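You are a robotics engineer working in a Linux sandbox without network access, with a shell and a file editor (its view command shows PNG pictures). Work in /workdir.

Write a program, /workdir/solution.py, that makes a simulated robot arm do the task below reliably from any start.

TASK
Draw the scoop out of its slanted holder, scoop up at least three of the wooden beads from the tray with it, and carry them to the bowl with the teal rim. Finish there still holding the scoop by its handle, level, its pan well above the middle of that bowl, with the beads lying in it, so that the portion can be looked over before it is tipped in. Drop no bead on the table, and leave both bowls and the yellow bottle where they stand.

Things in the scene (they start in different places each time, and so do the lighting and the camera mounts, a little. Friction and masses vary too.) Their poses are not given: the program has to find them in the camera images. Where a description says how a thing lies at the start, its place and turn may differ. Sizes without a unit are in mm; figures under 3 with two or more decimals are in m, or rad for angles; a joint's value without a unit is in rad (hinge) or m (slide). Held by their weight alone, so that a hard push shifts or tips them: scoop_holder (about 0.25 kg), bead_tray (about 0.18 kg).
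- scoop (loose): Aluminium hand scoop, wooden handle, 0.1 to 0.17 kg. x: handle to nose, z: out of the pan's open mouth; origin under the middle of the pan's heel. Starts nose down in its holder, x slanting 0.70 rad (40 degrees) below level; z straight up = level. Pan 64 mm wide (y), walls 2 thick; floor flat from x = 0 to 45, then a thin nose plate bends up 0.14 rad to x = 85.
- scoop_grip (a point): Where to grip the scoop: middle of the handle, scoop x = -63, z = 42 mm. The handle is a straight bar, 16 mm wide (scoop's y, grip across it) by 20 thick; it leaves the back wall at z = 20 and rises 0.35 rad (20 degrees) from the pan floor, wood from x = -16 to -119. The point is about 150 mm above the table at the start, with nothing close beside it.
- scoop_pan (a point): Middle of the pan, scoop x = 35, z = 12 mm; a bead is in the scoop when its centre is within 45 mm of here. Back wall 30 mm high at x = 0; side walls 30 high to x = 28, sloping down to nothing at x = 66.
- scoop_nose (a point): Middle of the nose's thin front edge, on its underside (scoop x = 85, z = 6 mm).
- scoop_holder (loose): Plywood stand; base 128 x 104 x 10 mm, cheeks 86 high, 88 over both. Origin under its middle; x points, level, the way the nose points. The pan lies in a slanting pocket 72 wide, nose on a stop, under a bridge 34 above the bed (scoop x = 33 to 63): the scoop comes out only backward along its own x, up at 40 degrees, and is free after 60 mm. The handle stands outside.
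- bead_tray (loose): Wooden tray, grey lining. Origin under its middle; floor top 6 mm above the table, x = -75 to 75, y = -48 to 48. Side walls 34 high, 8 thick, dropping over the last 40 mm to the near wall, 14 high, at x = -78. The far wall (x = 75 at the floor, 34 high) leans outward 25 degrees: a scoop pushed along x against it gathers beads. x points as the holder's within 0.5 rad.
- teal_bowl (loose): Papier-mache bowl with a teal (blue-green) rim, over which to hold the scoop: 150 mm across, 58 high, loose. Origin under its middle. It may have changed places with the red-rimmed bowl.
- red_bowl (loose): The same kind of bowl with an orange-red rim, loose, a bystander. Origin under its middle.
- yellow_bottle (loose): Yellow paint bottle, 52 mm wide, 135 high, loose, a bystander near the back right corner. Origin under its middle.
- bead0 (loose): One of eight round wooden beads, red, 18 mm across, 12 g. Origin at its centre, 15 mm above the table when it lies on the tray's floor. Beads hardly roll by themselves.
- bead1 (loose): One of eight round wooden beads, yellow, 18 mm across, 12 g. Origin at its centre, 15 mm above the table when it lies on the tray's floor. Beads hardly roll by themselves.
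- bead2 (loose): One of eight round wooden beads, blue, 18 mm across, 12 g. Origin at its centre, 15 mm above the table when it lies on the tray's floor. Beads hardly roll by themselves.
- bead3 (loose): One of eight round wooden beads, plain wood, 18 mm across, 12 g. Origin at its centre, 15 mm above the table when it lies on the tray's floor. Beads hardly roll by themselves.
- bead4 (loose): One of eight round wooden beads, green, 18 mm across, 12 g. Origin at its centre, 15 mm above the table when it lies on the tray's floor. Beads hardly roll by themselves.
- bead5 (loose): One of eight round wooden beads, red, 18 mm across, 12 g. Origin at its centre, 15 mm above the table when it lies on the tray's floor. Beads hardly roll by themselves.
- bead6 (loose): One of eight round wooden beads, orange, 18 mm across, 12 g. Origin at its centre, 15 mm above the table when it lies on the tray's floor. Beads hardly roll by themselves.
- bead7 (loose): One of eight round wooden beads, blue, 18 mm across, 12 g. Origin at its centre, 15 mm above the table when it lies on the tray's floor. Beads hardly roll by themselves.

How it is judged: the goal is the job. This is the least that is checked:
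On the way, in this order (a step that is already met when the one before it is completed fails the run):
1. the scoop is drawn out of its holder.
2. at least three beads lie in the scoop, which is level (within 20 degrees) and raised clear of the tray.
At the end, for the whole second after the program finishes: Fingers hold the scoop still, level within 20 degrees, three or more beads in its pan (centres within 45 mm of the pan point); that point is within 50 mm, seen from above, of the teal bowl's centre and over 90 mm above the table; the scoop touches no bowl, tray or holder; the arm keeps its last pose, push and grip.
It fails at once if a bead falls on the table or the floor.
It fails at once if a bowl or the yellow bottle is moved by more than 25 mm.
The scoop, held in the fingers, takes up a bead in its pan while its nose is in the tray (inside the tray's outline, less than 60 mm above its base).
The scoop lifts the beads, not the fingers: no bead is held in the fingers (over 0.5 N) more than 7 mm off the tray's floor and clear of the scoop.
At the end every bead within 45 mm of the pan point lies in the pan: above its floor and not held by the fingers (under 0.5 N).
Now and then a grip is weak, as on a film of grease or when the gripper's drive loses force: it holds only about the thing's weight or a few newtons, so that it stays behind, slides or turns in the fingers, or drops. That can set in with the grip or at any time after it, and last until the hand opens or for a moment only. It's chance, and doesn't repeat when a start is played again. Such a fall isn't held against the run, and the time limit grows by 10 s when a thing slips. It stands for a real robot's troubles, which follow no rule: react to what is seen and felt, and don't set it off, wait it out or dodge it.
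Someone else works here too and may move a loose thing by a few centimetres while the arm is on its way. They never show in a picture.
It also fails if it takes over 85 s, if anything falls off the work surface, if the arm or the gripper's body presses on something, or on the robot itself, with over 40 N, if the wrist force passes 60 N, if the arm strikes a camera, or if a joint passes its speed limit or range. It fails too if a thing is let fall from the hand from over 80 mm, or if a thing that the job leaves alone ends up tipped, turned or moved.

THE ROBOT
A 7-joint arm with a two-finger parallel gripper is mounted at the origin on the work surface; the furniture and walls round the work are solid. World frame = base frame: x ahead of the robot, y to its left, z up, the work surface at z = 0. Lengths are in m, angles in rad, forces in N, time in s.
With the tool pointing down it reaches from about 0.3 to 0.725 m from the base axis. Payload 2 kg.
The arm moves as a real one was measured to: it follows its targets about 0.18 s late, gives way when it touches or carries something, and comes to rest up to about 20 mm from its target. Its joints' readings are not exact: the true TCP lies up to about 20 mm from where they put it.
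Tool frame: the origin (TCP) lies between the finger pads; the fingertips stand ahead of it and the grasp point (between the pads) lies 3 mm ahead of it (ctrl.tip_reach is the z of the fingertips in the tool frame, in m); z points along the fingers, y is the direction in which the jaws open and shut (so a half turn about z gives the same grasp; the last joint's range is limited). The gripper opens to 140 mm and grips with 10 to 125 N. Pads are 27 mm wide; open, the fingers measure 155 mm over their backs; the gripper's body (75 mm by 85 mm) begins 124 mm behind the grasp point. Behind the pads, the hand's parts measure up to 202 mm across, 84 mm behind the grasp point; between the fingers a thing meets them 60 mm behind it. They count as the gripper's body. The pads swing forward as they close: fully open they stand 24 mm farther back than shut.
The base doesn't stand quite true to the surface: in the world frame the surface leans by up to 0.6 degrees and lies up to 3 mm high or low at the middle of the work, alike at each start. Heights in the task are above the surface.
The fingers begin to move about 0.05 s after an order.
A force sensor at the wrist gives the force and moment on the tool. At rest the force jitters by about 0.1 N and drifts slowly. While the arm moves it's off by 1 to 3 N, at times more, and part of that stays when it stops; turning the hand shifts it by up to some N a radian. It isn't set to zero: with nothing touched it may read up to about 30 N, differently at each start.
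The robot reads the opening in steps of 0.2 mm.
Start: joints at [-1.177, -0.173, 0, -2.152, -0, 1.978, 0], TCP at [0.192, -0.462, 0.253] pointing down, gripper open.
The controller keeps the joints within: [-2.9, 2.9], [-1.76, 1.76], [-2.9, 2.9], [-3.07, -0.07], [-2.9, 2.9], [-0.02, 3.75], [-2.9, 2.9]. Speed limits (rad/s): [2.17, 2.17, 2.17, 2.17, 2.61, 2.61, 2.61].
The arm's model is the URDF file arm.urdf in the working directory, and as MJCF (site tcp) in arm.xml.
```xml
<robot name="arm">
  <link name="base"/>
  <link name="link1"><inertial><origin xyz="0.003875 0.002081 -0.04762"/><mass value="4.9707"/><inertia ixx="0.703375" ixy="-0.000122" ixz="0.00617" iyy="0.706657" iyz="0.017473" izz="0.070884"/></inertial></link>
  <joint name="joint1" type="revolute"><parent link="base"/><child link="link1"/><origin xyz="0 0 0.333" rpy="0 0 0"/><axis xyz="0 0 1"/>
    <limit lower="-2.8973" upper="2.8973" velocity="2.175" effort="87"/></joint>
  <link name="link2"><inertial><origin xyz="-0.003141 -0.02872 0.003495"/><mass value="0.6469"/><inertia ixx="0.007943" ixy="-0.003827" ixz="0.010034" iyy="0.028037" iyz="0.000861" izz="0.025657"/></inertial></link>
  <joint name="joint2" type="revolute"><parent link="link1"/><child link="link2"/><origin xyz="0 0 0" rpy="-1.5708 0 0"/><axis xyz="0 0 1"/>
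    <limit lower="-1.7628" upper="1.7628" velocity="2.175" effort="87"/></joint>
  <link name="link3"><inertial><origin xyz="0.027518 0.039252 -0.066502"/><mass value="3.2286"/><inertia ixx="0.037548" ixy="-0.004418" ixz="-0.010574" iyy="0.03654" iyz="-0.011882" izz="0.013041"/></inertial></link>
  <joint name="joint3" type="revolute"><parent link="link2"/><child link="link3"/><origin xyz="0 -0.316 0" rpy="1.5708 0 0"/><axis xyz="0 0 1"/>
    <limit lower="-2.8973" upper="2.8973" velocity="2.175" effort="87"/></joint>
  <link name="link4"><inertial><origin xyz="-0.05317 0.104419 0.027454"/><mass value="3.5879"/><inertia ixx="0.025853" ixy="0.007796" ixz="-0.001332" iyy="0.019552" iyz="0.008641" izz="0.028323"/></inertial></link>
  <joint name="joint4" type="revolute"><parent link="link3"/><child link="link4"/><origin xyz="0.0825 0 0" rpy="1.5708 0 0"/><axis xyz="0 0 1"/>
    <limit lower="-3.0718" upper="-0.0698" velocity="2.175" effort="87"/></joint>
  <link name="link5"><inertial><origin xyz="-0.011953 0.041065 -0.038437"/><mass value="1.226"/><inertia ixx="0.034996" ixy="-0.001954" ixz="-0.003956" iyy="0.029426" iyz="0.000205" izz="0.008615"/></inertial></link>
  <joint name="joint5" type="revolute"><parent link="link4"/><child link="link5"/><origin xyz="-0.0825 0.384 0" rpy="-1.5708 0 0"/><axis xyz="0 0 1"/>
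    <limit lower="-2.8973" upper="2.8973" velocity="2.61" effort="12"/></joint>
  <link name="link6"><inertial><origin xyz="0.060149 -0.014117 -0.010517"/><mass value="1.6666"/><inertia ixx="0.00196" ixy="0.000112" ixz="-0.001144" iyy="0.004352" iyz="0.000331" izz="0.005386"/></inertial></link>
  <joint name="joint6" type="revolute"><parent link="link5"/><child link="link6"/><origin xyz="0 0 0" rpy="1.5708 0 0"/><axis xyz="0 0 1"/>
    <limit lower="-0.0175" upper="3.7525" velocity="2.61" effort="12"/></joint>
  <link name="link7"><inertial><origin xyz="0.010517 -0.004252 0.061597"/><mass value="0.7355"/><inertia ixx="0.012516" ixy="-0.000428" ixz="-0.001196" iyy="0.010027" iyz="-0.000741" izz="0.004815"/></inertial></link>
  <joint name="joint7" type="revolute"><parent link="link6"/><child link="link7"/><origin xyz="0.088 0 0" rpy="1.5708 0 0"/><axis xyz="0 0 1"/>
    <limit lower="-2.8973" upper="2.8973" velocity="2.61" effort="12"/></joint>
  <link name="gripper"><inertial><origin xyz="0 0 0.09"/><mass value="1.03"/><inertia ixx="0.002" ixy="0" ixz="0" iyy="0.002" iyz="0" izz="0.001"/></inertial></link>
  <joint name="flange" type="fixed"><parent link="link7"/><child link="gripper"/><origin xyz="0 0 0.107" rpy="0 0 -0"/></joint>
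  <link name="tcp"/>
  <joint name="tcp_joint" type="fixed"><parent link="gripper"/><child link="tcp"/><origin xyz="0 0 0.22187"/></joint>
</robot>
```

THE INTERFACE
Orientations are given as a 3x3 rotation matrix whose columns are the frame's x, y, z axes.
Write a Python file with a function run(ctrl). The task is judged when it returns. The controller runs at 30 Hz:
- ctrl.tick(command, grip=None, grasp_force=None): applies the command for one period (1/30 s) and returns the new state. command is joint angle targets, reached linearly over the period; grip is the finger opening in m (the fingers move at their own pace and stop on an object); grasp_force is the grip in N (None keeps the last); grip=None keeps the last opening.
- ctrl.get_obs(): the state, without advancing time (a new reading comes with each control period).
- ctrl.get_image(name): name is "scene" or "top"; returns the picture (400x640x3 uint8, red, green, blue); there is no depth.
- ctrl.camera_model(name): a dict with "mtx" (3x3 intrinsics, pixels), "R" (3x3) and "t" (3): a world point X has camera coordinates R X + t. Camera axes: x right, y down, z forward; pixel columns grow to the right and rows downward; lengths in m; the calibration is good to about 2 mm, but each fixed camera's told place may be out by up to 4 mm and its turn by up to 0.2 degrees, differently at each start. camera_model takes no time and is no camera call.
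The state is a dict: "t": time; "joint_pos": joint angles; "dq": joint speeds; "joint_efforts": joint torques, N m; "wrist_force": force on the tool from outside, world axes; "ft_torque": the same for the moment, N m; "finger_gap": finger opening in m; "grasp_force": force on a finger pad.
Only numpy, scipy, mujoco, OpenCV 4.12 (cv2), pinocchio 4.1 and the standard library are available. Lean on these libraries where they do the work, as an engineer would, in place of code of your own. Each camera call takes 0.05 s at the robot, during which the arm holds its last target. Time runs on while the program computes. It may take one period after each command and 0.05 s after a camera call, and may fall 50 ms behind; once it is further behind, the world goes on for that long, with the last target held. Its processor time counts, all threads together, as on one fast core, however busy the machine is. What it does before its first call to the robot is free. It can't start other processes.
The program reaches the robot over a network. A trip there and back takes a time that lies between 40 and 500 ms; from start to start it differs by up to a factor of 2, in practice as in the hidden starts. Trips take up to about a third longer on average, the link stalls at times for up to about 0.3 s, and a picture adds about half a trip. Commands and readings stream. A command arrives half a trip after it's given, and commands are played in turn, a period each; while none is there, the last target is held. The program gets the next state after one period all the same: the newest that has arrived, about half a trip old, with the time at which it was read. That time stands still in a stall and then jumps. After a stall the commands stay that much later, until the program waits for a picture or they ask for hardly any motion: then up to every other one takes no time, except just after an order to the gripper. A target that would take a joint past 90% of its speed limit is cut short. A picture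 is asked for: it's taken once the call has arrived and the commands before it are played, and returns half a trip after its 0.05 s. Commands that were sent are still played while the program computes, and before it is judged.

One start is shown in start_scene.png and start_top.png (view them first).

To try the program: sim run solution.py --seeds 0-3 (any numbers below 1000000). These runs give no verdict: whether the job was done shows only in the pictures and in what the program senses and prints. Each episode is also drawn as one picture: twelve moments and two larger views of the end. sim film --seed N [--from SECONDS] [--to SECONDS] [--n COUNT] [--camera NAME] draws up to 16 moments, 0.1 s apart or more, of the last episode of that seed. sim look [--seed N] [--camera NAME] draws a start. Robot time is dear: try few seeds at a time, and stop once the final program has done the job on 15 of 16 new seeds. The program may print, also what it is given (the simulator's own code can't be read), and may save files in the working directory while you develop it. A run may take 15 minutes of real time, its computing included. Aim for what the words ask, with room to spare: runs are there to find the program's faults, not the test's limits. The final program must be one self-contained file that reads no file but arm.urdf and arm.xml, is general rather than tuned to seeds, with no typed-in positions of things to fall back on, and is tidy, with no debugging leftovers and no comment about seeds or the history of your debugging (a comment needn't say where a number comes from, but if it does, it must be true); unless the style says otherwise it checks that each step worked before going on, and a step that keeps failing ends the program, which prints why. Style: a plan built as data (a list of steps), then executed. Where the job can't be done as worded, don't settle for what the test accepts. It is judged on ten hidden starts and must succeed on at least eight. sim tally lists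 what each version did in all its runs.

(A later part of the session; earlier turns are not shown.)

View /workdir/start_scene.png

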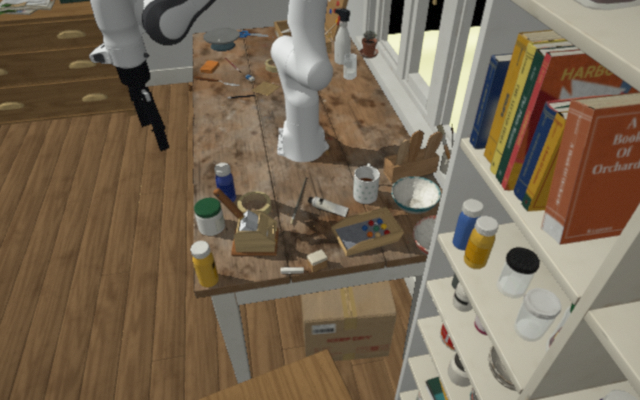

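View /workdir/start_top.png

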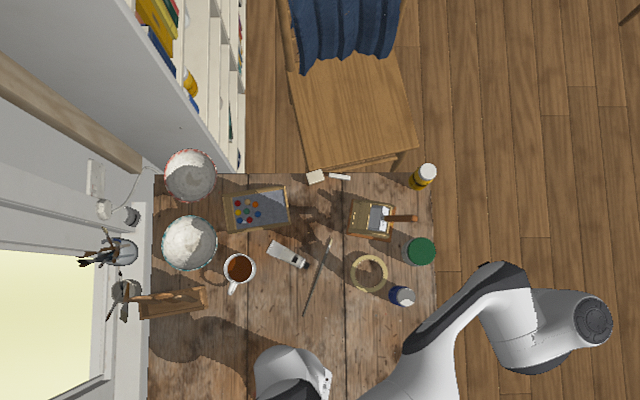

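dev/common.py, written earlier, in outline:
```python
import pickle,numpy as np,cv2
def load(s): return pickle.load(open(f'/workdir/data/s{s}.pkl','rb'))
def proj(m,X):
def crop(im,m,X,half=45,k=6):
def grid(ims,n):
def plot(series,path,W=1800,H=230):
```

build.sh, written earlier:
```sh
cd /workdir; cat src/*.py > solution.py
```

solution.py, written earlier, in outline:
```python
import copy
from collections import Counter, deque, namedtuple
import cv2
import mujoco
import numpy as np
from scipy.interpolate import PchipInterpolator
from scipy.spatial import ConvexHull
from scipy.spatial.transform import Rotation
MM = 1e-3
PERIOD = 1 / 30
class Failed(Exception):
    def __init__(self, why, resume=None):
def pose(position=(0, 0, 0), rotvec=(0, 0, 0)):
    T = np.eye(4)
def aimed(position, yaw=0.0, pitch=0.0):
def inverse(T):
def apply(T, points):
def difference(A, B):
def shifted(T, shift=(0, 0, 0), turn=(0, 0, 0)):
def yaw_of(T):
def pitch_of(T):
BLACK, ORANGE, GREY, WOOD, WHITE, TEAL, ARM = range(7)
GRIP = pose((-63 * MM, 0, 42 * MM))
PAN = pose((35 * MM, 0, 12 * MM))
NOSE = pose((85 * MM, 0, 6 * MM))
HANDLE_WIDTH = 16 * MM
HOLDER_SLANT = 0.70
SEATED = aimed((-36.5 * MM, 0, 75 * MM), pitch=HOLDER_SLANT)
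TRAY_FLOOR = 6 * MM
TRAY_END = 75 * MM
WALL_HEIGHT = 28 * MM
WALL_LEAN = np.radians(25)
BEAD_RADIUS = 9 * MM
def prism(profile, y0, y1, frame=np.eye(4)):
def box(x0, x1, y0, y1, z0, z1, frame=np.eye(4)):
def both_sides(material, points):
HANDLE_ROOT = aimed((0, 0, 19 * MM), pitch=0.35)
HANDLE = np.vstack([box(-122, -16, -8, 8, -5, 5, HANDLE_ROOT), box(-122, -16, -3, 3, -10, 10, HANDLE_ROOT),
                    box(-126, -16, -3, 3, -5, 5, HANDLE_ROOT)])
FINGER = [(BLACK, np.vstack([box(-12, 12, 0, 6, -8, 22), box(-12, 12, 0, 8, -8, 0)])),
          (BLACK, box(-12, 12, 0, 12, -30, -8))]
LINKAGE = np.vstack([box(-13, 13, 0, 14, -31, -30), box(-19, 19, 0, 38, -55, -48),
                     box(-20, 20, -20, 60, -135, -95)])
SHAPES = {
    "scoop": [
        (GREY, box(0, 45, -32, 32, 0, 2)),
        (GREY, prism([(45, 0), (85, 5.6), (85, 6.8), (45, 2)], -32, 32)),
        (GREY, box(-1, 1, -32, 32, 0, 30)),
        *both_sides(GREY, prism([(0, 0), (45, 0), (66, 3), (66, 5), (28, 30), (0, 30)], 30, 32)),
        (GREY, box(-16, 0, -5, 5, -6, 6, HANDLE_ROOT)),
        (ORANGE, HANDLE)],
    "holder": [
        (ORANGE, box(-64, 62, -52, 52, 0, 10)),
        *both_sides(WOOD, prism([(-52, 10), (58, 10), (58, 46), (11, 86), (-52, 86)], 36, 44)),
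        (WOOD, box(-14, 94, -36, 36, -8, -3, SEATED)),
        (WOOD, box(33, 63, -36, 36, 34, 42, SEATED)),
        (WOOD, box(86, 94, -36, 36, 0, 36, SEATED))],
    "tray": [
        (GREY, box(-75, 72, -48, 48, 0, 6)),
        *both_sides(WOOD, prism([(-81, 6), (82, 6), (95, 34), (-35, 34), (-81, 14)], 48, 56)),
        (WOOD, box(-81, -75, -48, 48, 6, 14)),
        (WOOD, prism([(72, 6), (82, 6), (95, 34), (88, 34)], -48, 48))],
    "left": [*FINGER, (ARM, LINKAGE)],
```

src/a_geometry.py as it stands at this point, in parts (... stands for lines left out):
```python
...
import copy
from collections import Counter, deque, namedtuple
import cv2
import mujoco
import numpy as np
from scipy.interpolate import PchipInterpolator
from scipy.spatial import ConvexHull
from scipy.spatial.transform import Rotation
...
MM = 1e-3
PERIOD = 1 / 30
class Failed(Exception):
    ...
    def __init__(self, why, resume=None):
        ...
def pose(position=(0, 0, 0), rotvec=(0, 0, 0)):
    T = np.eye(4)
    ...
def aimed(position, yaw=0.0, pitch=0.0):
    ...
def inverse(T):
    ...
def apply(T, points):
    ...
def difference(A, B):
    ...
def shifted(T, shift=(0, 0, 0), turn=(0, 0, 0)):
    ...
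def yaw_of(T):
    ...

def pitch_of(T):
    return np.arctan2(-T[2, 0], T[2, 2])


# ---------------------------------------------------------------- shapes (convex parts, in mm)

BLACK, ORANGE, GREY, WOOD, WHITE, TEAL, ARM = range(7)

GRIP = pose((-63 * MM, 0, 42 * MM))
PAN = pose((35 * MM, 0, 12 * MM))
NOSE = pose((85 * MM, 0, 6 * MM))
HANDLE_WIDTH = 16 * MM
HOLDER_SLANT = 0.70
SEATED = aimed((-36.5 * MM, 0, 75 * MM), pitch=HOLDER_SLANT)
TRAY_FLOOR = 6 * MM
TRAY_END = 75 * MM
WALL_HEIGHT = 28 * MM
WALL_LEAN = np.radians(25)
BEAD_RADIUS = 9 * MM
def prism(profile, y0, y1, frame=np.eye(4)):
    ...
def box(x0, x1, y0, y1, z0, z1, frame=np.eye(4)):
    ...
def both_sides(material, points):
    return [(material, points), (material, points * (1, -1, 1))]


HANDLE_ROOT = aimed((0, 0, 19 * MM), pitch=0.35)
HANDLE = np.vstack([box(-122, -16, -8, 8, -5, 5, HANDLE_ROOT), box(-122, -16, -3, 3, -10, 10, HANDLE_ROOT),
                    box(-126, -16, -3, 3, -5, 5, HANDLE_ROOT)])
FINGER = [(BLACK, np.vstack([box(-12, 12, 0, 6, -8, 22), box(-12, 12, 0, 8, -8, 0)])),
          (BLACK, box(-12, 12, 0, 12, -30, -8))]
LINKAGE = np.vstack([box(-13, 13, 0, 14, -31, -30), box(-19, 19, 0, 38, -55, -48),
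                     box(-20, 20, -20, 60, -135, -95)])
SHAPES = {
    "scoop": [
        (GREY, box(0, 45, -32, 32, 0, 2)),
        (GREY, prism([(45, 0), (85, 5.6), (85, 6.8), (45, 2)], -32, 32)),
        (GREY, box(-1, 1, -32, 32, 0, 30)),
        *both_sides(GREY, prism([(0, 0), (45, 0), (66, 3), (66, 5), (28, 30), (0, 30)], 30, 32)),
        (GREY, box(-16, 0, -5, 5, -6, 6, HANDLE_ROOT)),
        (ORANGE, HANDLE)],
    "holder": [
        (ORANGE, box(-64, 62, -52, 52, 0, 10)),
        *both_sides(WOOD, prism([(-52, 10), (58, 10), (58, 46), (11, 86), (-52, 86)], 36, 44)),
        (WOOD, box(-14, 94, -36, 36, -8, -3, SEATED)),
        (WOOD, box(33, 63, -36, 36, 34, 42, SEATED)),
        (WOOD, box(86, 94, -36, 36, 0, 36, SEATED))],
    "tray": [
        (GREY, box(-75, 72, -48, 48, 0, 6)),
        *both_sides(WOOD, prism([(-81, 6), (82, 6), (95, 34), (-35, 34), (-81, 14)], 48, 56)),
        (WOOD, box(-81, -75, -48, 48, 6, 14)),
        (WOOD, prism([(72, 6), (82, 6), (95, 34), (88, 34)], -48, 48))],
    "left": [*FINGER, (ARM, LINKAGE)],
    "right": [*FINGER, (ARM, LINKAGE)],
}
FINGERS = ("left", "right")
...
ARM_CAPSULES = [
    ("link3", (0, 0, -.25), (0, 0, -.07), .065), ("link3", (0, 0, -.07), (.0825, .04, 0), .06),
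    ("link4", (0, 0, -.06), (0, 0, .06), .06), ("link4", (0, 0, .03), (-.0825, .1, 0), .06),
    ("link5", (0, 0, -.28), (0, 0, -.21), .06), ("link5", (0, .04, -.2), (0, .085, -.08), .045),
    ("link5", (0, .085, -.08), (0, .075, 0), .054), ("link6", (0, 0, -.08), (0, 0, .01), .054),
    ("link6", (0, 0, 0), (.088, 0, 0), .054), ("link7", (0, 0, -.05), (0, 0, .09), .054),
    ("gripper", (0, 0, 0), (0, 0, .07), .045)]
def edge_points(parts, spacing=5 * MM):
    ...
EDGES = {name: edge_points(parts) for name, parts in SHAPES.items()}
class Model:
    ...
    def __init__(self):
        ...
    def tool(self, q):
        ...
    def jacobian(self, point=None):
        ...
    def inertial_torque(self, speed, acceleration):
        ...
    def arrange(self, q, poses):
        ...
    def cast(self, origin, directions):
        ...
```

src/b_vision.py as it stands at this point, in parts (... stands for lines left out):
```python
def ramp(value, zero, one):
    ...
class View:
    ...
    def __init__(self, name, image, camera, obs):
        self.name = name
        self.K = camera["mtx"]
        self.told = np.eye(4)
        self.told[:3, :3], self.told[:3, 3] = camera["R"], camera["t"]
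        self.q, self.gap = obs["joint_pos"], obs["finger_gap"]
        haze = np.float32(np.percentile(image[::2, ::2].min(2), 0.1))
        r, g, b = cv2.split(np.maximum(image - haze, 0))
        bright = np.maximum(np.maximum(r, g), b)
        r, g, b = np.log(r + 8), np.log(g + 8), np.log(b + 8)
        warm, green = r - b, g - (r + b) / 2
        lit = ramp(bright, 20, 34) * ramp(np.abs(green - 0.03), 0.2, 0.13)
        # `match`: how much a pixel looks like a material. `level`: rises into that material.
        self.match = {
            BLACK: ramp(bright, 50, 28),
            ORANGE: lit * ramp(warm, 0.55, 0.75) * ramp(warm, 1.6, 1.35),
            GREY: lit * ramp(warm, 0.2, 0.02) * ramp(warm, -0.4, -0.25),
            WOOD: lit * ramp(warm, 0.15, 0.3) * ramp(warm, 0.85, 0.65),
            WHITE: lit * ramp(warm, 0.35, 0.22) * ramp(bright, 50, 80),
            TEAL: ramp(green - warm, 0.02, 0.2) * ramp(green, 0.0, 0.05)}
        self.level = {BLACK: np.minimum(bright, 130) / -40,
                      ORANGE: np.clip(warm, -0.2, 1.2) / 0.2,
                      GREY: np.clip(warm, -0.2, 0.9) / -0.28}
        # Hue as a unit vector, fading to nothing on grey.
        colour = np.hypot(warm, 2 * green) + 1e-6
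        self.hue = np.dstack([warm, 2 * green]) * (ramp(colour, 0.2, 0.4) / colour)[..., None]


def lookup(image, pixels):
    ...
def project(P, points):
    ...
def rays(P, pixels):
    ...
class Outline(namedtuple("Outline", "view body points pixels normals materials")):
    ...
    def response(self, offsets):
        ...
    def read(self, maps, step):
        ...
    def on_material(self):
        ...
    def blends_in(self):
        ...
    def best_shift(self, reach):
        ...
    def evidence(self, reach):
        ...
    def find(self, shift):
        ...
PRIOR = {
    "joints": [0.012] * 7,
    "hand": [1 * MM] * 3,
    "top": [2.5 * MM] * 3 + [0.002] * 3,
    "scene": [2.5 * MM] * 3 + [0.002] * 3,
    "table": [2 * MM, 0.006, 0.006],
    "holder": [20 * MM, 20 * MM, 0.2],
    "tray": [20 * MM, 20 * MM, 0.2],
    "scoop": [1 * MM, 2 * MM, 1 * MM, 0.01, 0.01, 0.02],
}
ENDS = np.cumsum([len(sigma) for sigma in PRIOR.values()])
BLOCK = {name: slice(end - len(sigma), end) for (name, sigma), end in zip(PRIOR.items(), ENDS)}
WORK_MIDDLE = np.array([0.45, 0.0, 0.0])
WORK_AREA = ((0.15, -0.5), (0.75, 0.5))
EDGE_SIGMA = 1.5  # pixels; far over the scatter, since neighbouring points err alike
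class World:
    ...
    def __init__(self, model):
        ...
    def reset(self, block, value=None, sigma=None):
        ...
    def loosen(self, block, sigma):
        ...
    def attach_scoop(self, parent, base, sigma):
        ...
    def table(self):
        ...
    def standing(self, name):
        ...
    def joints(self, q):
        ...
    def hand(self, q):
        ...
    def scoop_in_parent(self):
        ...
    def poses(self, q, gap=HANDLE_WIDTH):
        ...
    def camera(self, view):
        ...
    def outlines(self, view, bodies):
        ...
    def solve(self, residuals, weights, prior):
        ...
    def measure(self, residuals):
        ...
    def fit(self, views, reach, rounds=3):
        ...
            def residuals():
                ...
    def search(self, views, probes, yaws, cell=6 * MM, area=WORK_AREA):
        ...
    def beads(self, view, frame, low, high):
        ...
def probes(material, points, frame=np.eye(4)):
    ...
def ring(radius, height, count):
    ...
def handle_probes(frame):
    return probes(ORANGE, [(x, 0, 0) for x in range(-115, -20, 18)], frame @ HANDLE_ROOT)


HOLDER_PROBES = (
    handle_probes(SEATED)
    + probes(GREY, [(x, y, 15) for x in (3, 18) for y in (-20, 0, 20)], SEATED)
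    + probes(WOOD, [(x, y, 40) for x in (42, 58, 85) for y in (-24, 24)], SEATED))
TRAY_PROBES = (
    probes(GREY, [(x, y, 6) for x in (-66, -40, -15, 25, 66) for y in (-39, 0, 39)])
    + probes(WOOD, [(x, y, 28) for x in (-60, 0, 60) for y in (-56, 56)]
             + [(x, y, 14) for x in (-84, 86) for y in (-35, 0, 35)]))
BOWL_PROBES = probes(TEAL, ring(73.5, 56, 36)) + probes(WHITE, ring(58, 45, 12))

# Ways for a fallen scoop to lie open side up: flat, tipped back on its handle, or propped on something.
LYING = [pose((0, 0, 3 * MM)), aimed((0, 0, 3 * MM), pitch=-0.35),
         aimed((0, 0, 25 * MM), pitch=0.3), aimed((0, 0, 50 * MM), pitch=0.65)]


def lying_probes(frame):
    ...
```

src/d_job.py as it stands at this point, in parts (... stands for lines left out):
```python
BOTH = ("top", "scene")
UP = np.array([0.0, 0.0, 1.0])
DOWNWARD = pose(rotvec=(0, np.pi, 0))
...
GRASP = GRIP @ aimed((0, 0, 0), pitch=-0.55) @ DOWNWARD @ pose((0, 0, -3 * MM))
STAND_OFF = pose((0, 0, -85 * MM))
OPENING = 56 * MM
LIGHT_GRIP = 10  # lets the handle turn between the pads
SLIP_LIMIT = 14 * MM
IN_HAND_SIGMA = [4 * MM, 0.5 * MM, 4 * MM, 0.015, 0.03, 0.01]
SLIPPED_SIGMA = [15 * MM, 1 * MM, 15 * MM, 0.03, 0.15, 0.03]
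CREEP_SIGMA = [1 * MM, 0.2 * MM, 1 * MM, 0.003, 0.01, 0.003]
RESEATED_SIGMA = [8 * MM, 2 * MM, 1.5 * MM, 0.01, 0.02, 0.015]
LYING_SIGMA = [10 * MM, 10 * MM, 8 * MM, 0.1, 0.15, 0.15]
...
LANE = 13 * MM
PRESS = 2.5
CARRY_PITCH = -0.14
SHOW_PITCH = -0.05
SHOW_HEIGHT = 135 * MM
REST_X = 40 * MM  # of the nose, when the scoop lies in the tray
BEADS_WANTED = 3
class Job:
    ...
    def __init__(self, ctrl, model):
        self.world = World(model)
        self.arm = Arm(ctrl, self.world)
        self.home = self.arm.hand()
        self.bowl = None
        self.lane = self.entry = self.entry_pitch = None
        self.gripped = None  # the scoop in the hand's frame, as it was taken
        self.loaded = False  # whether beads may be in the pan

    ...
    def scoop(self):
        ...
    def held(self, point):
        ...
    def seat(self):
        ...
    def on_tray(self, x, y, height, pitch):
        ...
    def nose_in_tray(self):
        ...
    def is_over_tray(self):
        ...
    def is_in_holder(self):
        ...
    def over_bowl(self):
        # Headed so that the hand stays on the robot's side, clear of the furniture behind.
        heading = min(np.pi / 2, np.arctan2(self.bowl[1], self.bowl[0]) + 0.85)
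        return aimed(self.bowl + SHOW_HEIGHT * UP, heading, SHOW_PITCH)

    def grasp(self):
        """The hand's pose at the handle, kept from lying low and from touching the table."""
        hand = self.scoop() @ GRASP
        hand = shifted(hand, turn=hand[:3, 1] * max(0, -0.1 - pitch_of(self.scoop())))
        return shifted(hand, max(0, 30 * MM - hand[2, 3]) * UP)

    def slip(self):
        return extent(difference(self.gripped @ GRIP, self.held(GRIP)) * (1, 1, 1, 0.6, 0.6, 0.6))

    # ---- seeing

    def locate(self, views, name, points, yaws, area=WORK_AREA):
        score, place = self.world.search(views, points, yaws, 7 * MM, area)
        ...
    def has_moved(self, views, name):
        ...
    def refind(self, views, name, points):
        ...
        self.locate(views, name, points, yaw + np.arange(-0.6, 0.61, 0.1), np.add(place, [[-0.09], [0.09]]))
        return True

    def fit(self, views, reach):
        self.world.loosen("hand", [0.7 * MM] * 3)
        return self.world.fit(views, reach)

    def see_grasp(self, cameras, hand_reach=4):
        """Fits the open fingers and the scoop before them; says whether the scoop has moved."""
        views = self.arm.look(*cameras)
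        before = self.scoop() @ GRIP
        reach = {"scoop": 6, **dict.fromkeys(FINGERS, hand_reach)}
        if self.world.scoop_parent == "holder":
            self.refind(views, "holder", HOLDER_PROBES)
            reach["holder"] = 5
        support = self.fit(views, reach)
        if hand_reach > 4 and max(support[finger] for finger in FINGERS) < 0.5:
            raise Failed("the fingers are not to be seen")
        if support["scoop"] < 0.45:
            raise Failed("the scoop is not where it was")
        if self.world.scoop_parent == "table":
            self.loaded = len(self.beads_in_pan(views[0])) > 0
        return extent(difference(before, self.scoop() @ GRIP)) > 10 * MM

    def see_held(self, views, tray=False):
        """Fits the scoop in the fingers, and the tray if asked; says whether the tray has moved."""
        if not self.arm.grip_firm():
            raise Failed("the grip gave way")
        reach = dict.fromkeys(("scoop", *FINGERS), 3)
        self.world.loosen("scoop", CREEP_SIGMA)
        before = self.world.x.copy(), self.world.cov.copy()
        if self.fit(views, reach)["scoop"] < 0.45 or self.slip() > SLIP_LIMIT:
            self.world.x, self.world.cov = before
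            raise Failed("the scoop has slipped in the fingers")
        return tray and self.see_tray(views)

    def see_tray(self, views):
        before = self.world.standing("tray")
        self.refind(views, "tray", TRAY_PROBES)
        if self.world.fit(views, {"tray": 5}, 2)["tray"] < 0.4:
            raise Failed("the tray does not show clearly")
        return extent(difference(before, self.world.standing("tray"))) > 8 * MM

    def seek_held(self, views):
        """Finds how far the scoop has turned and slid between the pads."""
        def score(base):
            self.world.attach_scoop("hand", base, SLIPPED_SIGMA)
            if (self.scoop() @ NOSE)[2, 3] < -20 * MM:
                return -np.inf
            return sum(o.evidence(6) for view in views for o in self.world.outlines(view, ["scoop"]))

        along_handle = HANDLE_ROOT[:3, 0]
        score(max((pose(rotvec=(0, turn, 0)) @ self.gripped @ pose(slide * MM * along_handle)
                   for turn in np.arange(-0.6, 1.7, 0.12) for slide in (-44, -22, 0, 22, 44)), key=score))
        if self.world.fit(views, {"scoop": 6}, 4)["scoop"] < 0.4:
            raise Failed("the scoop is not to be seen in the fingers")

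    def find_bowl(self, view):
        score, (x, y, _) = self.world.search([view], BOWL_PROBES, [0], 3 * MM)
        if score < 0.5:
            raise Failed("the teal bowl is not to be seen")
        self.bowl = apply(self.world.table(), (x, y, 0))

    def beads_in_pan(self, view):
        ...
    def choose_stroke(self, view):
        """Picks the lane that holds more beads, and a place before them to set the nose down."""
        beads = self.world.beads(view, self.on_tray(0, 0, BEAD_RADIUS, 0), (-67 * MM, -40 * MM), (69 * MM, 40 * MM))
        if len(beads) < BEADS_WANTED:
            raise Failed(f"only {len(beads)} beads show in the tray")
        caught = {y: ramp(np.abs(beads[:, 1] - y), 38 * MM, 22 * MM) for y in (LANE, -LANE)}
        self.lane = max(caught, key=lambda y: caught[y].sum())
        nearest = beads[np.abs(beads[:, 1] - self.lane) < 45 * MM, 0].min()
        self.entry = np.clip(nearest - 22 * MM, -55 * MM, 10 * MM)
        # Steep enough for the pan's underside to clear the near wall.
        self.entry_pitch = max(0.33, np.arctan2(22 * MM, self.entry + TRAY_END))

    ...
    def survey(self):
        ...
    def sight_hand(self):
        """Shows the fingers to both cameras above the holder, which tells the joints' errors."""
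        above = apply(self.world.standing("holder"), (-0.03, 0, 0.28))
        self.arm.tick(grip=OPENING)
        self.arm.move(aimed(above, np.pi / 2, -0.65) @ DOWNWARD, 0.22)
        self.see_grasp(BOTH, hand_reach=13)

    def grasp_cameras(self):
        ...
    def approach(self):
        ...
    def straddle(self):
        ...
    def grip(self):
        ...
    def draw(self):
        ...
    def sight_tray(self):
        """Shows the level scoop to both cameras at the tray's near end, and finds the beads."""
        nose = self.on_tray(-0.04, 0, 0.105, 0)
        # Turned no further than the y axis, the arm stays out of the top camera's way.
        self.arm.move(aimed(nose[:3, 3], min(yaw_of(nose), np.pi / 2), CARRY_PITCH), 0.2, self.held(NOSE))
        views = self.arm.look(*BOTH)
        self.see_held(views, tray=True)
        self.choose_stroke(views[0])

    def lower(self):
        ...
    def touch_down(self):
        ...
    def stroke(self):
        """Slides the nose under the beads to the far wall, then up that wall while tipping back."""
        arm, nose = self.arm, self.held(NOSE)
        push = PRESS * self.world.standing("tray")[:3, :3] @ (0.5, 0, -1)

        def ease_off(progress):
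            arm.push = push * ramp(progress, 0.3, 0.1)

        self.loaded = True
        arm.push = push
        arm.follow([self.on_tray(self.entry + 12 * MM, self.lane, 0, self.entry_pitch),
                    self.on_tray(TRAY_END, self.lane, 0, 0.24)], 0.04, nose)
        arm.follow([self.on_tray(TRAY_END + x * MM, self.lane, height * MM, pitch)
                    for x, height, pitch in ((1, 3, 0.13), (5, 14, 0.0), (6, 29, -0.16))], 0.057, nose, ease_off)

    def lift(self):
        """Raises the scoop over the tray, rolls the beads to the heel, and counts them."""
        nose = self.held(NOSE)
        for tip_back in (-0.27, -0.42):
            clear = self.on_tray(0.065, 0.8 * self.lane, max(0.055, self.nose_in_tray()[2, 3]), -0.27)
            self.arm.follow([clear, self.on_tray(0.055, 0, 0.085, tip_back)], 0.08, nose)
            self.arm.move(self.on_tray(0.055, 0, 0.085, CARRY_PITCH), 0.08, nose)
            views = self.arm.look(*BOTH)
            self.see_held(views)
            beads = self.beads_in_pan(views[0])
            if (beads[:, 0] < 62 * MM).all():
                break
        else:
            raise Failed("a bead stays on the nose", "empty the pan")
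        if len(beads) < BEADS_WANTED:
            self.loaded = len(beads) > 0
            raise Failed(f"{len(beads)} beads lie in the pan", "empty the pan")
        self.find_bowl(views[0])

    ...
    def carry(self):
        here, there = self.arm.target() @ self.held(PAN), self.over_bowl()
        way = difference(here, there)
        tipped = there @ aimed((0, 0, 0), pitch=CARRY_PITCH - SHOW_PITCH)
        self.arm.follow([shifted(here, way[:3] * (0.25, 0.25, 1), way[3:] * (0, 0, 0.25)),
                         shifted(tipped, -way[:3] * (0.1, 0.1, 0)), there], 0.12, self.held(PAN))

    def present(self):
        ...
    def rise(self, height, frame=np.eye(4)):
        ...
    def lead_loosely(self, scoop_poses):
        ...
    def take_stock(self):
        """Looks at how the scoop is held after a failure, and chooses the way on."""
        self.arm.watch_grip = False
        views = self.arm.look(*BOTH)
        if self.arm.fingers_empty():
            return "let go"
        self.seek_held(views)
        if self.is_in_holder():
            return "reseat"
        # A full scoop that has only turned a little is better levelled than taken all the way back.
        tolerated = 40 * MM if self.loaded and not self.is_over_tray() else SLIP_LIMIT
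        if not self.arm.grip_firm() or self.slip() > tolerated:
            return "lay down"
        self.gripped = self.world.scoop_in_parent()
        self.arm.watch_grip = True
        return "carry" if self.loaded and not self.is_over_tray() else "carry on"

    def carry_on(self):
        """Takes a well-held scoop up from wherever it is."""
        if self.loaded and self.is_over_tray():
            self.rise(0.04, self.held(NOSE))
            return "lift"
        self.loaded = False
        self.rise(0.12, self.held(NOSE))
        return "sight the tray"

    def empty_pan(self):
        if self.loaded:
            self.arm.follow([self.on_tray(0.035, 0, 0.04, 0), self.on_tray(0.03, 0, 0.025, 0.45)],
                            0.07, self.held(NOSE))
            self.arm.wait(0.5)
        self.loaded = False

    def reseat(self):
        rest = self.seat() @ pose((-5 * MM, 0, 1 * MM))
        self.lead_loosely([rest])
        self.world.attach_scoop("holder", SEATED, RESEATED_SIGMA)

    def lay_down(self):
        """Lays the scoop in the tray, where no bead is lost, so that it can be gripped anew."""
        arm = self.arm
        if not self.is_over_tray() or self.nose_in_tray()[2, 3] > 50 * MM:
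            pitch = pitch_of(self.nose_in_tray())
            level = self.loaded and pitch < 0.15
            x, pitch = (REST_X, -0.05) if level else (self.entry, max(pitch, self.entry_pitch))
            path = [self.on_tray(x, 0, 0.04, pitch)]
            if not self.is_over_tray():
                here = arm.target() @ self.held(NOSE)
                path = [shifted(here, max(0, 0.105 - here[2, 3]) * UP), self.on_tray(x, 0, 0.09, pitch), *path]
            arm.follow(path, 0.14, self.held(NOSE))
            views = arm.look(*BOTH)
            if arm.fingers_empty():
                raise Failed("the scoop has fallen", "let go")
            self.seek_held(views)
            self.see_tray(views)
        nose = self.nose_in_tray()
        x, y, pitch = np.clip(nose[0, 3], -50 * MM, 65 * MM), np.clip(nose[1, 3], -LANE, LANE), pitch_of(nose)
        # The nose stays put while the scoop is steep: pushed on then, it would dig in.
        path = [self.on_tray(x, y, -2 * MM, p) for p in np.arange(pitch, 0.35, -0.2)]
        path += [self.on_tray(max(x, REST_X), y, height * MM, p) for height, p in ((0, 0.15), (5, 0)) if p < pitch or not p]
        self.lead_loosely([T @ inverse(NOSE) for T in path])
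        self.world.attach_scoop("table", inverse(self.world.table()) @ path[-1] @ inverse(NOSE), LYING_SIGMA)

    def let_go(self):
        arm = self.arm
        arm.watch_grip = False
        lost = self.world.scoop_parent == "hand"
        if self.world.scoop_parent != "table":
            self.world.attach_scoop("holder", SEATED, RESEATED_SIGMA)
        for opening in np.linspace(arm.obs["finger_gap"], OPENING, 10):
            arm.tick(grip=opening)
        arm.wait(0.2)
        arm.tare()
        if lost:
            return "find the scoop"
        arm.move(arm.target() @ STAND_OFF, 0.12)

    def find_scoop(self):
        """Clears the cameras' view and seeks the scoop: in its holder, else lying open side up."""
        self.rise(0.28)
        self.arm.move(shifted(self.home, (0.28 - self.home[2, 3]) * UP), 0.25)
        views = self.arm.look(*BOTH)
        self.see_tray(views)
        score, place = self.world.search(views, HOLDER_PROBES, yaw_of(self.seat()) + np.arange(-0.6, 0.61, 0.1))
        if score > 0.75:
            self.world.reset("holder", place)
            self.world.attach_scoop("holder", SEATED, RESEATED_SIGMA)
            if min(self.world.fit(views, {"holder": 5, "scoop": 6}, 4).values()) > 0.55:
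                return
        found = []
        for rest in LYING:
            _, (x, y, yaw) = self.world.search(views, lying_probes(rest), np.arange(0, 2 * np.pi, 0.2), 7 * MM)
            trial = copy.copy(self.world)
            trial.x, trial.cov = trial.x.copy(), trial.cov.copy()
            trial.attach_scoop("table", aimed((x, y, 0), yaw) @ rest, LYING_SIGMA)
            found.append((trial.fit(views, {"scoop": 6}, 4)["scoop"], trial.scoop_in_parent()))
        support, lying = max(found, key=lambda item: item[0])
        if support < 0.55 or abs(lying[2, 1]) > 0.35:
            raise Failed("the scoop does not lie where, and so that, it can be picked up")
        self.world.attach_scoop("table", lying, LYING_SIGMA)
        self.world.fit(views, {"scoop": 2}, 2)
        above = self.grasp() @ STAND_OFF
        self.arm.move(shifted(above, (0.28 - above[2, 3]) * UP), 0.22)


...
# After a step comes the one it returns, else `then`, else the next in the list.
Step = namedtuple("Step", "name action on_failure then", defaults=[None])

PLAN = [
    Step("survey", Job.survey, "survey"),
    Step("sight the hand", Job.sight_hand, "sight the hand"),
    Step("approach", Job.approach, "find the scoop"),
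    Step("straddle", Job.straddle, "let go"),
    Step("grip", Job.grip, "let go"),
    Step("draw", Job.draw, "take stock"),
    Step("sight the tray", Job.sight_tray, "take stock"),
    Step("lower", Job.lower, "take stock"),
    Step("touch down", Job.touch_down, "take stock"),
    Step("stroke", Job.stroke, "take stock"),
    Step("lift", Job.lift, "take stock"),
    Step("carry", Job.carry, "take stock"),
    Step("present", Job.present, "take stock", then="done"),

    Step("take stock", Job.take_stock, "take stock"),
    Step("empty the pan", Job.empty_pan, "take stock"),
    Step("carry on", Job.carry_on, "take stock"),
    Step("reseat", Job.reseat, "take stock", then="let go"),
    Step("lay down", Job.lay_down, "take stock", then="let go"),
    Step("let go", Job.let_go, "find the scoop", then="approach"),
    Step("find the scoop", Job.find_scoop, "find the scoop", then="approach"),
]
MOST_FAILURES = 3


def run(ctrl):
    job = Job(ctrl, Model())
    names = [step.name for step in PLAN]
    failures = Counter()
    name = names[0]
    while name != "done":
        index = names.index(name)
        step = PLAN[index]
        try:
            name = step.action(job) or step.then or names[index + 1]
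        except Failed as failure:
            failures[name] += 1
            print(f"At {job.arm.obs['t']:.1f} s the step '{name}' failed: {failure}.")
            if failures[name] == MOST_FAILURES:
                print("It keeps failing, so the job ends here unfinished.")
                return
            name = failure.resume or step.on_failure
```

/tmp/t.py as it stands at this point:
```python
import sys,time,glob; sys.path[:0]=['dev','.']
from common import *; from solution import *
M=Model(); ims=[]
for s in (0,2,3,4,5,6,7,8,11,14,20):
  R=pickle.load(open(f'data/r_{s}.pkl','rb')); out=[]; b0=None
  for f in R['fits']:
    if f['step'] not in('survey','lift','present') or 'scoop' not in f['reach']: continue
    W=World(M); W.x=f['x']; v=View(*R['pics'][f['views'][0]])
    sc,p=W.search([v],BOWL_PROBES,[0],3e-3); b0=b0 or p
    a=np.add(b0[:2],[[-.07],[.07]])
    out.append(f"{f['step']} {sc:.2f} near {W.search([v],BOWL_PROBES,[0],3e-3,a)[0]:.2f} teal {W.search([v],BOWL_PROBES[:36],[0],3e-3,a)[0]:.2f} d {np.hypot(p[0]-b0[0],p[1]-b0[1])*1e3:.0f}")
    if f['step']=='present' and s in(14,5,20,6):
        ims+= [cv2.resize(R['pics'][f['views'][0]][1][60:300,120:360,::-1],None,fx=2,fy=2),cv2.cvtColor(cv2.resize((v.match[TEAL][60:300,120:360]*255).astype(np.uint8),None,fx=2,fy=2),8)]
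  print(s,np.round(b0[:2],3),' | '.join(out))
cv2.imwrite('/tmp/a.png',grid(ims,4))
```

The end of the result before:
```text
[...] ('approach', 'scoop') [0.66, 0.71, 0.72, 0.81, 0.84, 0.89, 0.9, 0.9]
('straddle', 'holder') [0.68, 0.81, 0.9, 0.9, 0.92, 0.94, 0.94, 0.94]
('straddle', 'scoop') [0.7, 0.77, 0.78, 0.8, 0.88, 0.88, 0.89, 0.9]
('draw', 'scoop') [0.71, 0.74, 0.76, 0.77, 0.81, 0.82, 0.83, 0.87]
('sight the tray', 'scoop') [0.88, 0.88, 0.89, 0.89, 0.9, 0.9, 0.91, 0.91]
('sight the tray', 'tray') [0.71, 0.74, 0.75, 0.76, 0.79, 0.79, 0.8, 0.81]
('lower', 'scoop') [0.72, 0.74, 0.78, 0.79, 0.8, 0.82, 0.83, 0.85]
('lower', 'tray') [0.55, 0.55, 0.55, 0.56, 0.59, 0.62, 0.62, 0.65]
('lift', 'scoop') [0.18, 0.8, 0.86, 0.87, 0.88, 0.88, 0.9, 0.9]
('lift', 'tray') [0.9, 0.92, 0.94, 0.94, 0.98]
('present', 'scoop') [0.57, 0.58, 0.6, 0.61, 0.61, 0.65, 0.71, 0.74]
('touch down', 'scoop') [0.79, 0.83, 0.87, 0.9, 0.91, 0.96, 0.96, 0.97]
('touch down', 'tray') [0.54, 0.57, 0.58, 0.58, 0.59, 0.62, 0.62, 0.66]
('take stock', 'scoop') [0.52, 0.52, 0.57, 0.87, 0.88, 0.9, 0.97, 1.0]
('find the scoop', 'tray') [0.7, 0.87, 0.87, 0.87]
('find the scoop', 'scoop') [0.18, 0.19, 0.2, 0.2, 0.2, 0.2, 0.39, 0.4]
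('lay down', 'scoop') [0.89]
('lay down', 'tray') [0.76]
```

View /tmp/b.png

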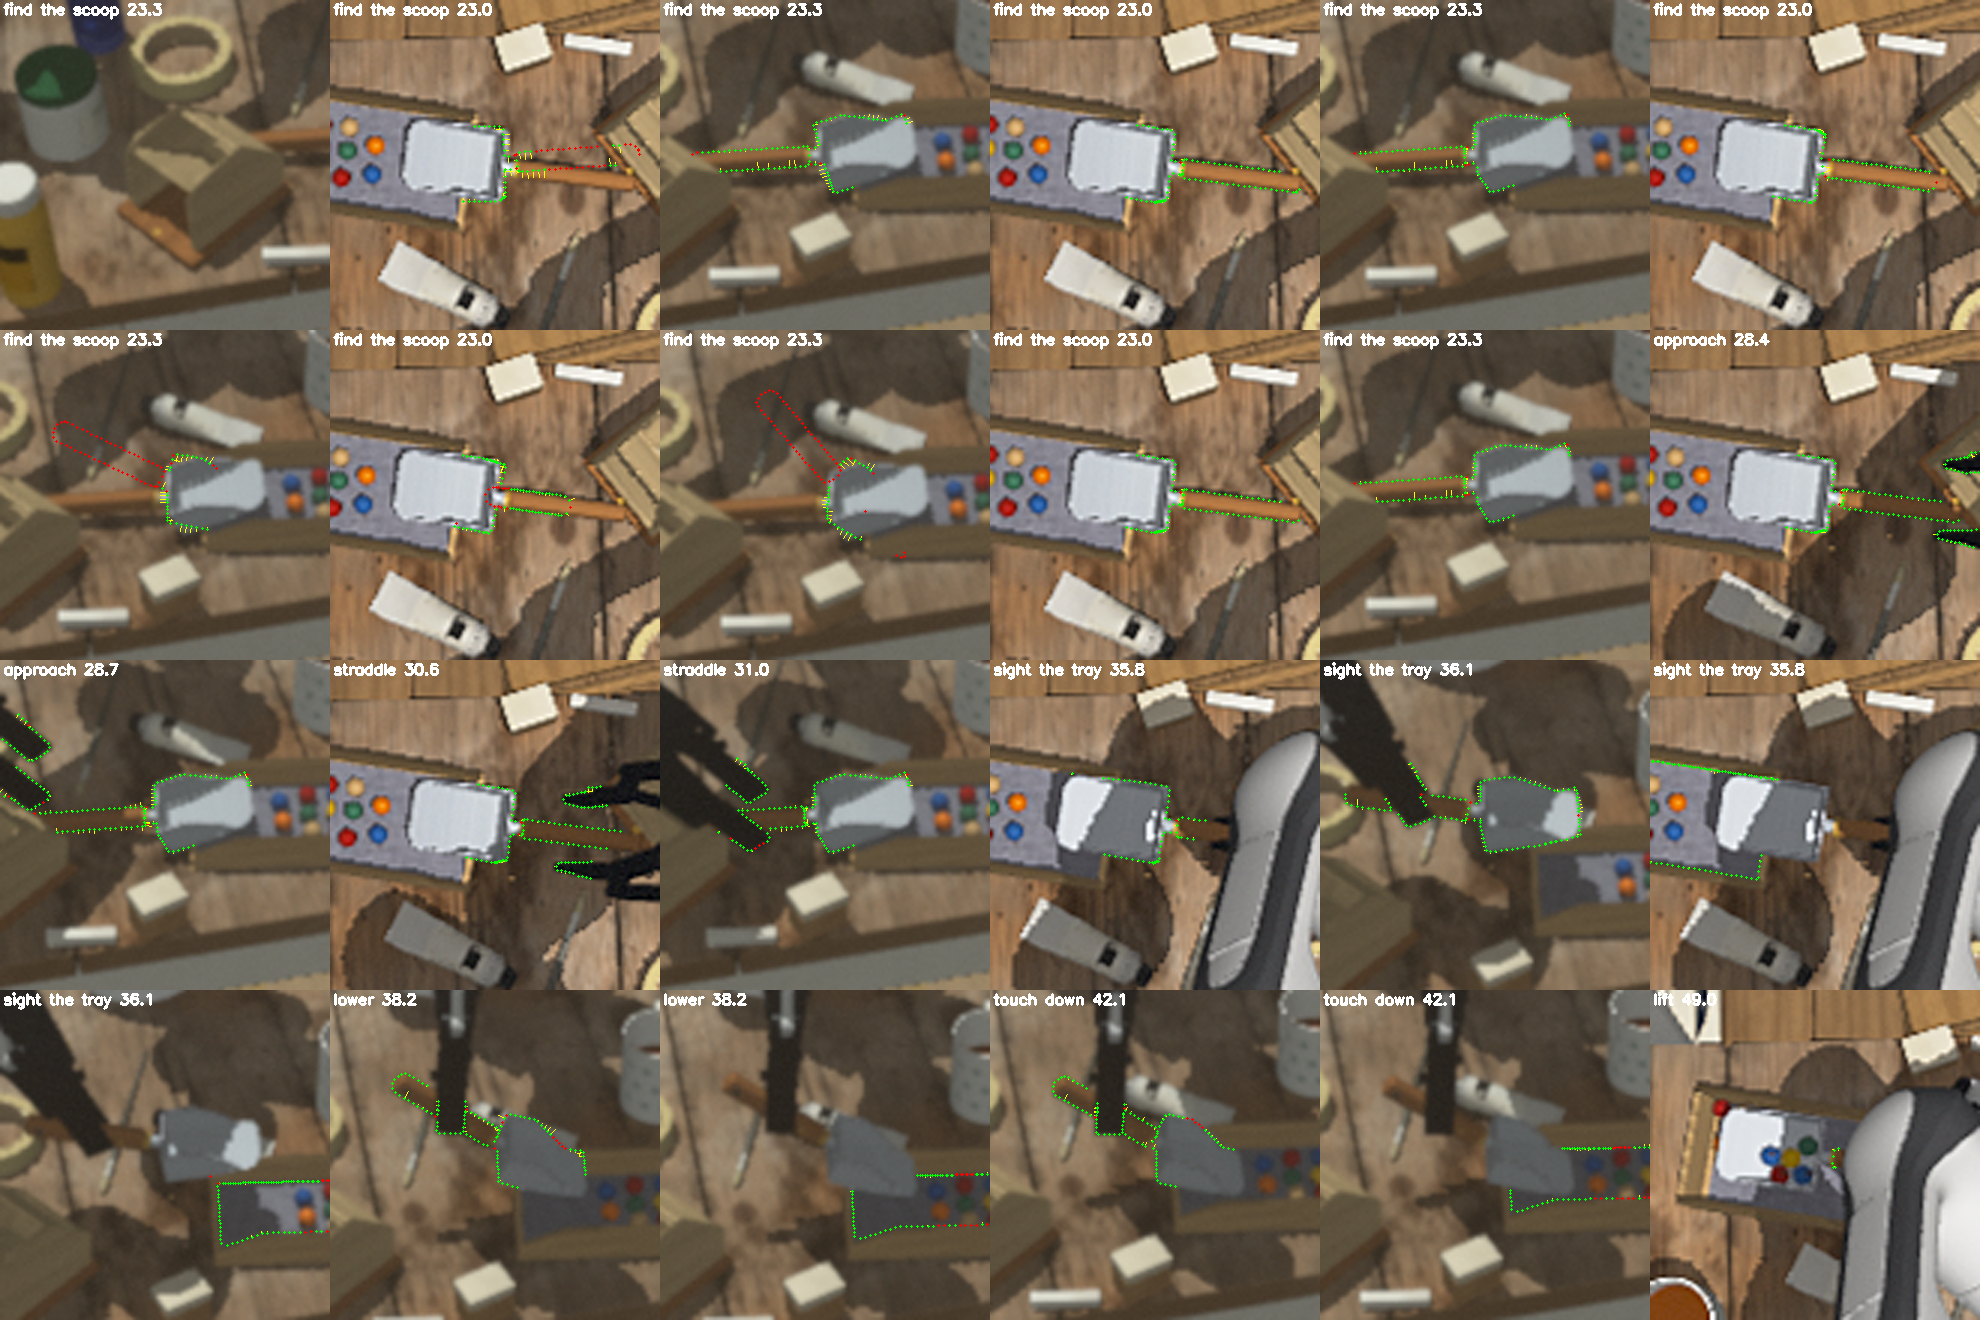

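```bash
cd /workdir; export OPENBLAS_NUM_THREADS=1; python - <<'E'
def rep(s,a,b):
    assert s.count(a)==1,(s.count(a),a); return s.replace(a,b)
p='src/a_geometry.py'; s=open(p).read()
s=rep(s,"(GREY, prism([(45, 0), (85, 5.6), (85, 6.8), (45, 2)], -32, 32)),","""(GREY, np.vstack([prism([(45, 0), (77, 4.5), (77, 5.8), (45, 2)], -32, 32),
                          box(84, 85, -24, 24, 5.6, 6.8)])),""")
s=rep(s,"BLACK, ORANGE, GREY, WOOD, WHITE, TEAL, ARM = range(7)","# Materials. At a boundary between two, the earlier one is what is looked for in the picture.\nBLACK, ORANGE, GREY, WOOD, TEAL, NOT_TEAL, ARM = range(7)")
open(p,'w').write(s)
p='src/b_vision.py'; s=open(p).read()
s=rep(s,"""            WHITE: lit * ramp(warm, 0.35, 0.22) * ramp(bright, 50, 80),
            TEAL: ramp(green - warm, 0.02, 0.2) * ramp(green, 0.0, 0.05)}""","""            TEAL: teal,
            NOT_TEAL: 1 - teal}""")
s=rep(s,"        # `match`:","        teal = ramp(bright, 25, 45) * ramp(green - warm, 0.02, 0.2) * ramp(green, 0.0, 0.05)\n        # `match`:")
s=rep(s,"probes(TEAL, ring(73.5, 56, 36)) + probes(WHITE, ring(58, 45, 12))","probes(TEAL, ring(73.5, 56, 48)) + probes(NOT_TEAL, ring(62, 56, 24))")
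open(p,'w').write(s)
p='src/d_job.py'; s=open(p).read()
s=rep(s,'''        score, (x, y, _) = self.world.search([view], BOWL_PROBES, [0], 3 * MM)
        if score < 0.5:
''','''        """Seeks the teal rim: anywhere the first time, after that near where it was."""
        area = WORK_AREA if self.bowl is None else self.bowl[:2] + [[-0.06], [0.06]]
        score, (x, y, _) = self.world.search([view], BOWL_PROBES, [0], 2 * MM, area)
        if score < (0.66 if self.bowl is None else 0.59):  # a plain surface scores 0.5
''')
s=rep(s,"return aimed(self.bowl + SHOW_HEIGHT * UP, heading, SHOW_PITCH)","return aimed(self.bowl + SHOW_HEIGHT * UP, heading, SHOW_PITCH - self.uprightness() / 2)")
s=rep(s,'''    def slip(self):
''','''    def uprightness(self):
        """How much more upright than usual the hand is on the handle, where it hides more."""
        return np.clip(-pitch_of(GRASP @ self.world.scoop_in_parent()), 0, 0.25)

    def carry_pitch(self):
        return CARRY_PITCH - self.uprightness()

    def slip(self):
        """How far the scoop has moved in the fingers, about as much as its pan has."""
''')
s=rep(s,"min(yaw_of(nose), np.pi / 2), CARRY_PITCH), 0.2, self.held(NOSE))","min(yaw_of(nose), np.pi / 2), self.carry_pitch()), 0.2, self.held(NOSE))")
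s=rep(s,"self.on_tray(0.055, 0, 0.085, CARRY_PITCH)","self.on_tray(0.055, 0, 0.085, self.carry_pitch())")
s=rep(s,"tipped = there @ aimed((0, 0, 0), pitch=CARRY_PITCH - SHOW_PITCH)","tipped = aimed(there[:3, 3], yaw_of(there), self.carry_pitch())")
s=rep(s,'''["scoop"] < 0.45 or self.slip()''','''["scoop"] < 0.38 or self.slip()''')
s=rep(s,'''2)["tray"] < 0.4:''','''2)["tray"] < 0.3:''')
s=rep(s,'''4)["scoop"] < 0.4:''','''4)["scoop"] < 0.35:''')
a=s.index("    def see_grasp("); b=s.index("    def see_held(")
s=s[:a]+'''    def see_grasp(self, views, hand_reach=4):
        """Fits the open fingers and the scoop before them; returns how well the fingers show."""
        reach = {"scoop": 7, **dict.fromkeys(FINGERS, hand_reach)}
        if self.world.scoop_parent == "holder":
            self.refind(views, "holder", HOLDER_PROBES)
            reach["holder"] = 5
        support = self.fit(views, reach)
        if support["scoop"] < 0.45:
            raise Failed("the scoop is not where it was")
        if self.world.scoop_parent == "table":
            self.in_pan = len(self.beads_in_pan(views[0]))
        return max(support[finger] for finger in FINGERS)

    def look_at_grasp(self):
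        # Over the holder the arm hides everything from the top camera.
        self.see_grasp(self.arm.look(*(["scene"] if self.world.scoop_parent == "holder" else BOTH)))

'''+s[b:]
a=s.index("        self.see_grasp(BOTH, hand_reach=13)"); b=s.index("    def grip(")
s=s[:a]+'''        if self.see_grasp(self.arm.look(*BOTH), hand_reach=13) < 0.5:
            raise Failed("the fingers are not to be seen")

    def approach(self):
        self.arm.move(self.grasp() @ STAND_OFF, 0.18)
        self.look_at_grasp()

    def straddle(self):
        self.arm.tare()
        self.arm.follow([self.grasp() @ STAND_OFF, self.grasp()], 0.09)

    def align(self):
        self.look_at_grasp()
        offset = inverse(self.arm.target()) @ self.grasp()
        if abs(offset[1, 3]) > 12 * MM or extent(difference(np.eye(4), offset)) > 30 * MM:
            raise Failed("the handle is not between the fingers")
        if extent(difference(np.eye(4), offset)) > 3 * MM:
            self.arm.move(self.grasp(), 0.06)
            self.arm.rest()
        self.arm.settle(self.grasp())

'''+s[b:]
s=rep(s,"        self.loaded = False  # whether beads may be in the pan","        self.in_pan = 0  # the beads last counted in the pan, or expected there")
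s=rep(s,"        self.loaded = True\n","        self.in_pan = BEADS_WANTED\n")
s=rep(s,'''            beads = self.beads_in_pan(views[0])
            if (beads''','''            beads = self.beads_in_pan(views[0])
            self.in_pan = len(beads)
            if (beads''')
s=rep(s,'''        if len(beads) < BEADS_WANTED:
            self.loaded = len(beads) > 0
            raise Failed(f"{len(beads)} beads lie in the pan", "empty the pan")''','''        if self.in_pan < BEADS_WANTED:
            raise Failed(f"too few beads ({self.in_pan}) lie in the pan", "empty the pan")''')
s=rep(s,'''        tolerated = 40 * MM if self.loaded and not self.is_over_tray() else SLIP_LIMIT
        if not self.arm.grip_firm() or self.slip() > tolerated:''','''        under_way = self.in_pan and not self.is_over_tray()
        if not self.arm.grip_firm() or self.slip() > (40 * MM if under_way else SLIP_LIMIT):''')
s=rep(s,'''"carry" if self.loaded and not self.is_over_tray() else''','''"carry" if under_way else''')
a=s.index('''        if self.loaded and self.is_over_tray():'''); b=s.index("    def reseat(")
s=s[:a]+'''        if self.in_pan and self.is_over_tray():
            self.rise(0.04, self.held(NOSE))
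            return "lift" if self.in_pan >= BEADS_WANTED else "empty the pan"
        self.in_pan = 0
        self.rise(0.11, self.held(NOSE))
        return "sight the tray"

    def empty_pan(self):
        if self.in_pan:
            self.arm.follow([self.on_tray(0.035, 0, 0.04, 0), self.on_tray(0.03, 0, 0.025, 0.45)],
                            0.1, self.held(NOSE))
            self.arm.wait(0.4)
        self.in_pan = 0

'''+s[b:]
s=rep(s,"level = self.loaded and pitch","level = self.in_pan and pitch")
a=s.index("    def let_go("); b=s.index("    def find_scoop(")
s=s[:a]+'''    def open(self):
        arm = self.arm
        arm.watch_grip = False
        if self.world.scoop_parent != "table":
            self.world.attach_scoop("holder", SEATED, RESEATED_SIGMA)
        for opening in np.linspace(arm.obs["finger_gap"], OPENING, 10):
            arm.tick(grip=opening)
        arm.wait(0.3)

    def let_go(self):
        self.open()
        self.arm.move(self.arm.target() @ STAND_OFF, 0.12)

'''+s[b:]
s=rep(s,'''            return "let go"
        self.seek''','''            return "find the scoop"
        self.seek''')
s=rep(s,'''raise Failed("the scoop has fallen", "let go")''','''raise Failed("the scoop has fallen", "find the scoop")''')
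s=rep(s,'''        self.rise(0.28)
''','''        self.open()
        self.rise(0.28)
''')
s=rep(s,'''    Step("straddle", Job.straddle, "let go"),
    Step("grip", Job.grip, "let go"),''','''    Step("straddle", Job.straddle, "let go"),
    Step("align", Job.align, "let go"),
    Step("grip", Job.grip, "open"),''')
s=rep(s,'''    Step("reseat", Job.reseat, "take stock", then="let go"),
''','''    Step("reseat", Job.reseat, "take stock"),
    Step("open", Job.open, "let go", then="align"),
''')
s=rep(s,'''            failures[name] += 1
''','''            failures[name] += 1
''')
s=rep(s,"MOST_FAILURES = 3","MOST_FAILURES = 4")
open(p,'w').write(s)
E
sh dev/build.sh; cat > /tmp/t.py <<'E'
import sys,time,glob; sys.path[:0]=['dev','.']
from common import *; from solution import *
M=Model(); obs={'joint_pos':np.zeros(7),'finger_gap':.14}; out=[]
for s in range(24):
    d=load(s); v=View('top',d['top'],d['top_cam'],obs); W=World(M); t=time.process_time(); sc,p=W.search([v],BOWL_PROBES,[0],2e-3); t=time.process_time()-t
    u=project(W.camera(v),[*p[:2],.056]); cv2.circle(v.match[TEAL],tuple(u.astype(int)),32,0,-1); out.append('%.2f/%.2f'%(sc,W.search([v],BOWL_PROBES,[0],2e-3)[0]))
print(*out,t)
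for s in (0,2,3,4,5,6,7,8,11,14,20):
  R=pickle.load(open(f'data/r_{s}.pkl','rb')); out=[]; b0=None
  for f in R['fits']:
    if f['step'] not in('survey','lift','present') or 'scoop' not in f['reach']: continue
    W=World(M); W.x=f['x']; v=View(*R['pics'][f['views'][0]])
    sc,p=W.search([v],BOWL_PROBES,[0],2e-3,WORK_AREA if b0 is None else np.add(b0[:2],[[-.06],[.06]])); b0=b0 or p
    out.append(f"{f['step']} {sc:.2f} d {np.hypot(p[0]-b0[0],p[1]-b0[1])*1e3:.0f}")
    if f['step']=='present': out.append('upright %.2f'%-pitch_of(GRASP@f['base']))
  print(s,' | '.join(out))
E
python /tmp/t.py
```

```text
0.76/0.56 0.75/0.57 0.76/0.58 0.77/0.57 0.76/0.57 0.77/0.56 0.76/0.57 0.79/0.56 0.73/0.57 0.74/0.57 0.75/0.55 0.75/0.56 0.78/0.58 0.77/0.58 0.76/0.58 0.77/0.56 0.79/0.58 0.72/0.56 0.77/0.57 0.73/0.56 0.77/0.56 0.75/0.56 0.75/0.57 0.73/0.56 0.09662282499999986
0 survey 0.77 d 0 | lift 0.77 d 0 | present 0.70 d 0 | upright -0.00
2 survey 0.76 d 0 | lift 0.76 d 2 | present 0.73 d 3 | upright -0.00
3 survey 0.79 d 0 | lift 0.80 d 2 | present 0.79 d 2 | upright -0.00
4 survey 0.78 d 0 | lift 0.78 d 2 | present 0.78 d 2 | upright -0.00
5 survey 0.78 d 0 | lift 0.77 d 2 | present 0.75 d 2 | upright -0.00
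6 survey 0.77 d 0 | lift 0.77 d 2 | present 0.70 d 3 | upright 0.01
7 survey 0.80 d 0 | lift 0.80 d 0 | present 0.79 d 0 | upright -0.00
8 survey 0.74 d 0 | lift 0.74 d 0 | lift 0.74 d 0 | present 0.70 d 0 | upright 0.01
11 survey 0.77 d 0 | lift 0.78 d 2 | lift 0.78 d 2 | present 0.75 d 2 | upright 0.00
14 survey 0.76 d 0 | lift 0.76 d 0 | present 0.67 d 0 | upright 0.27
20 survey 0.78 d 0 | lift 0.75 d 0 | present 0.73 d 0 | upright -0.00
```

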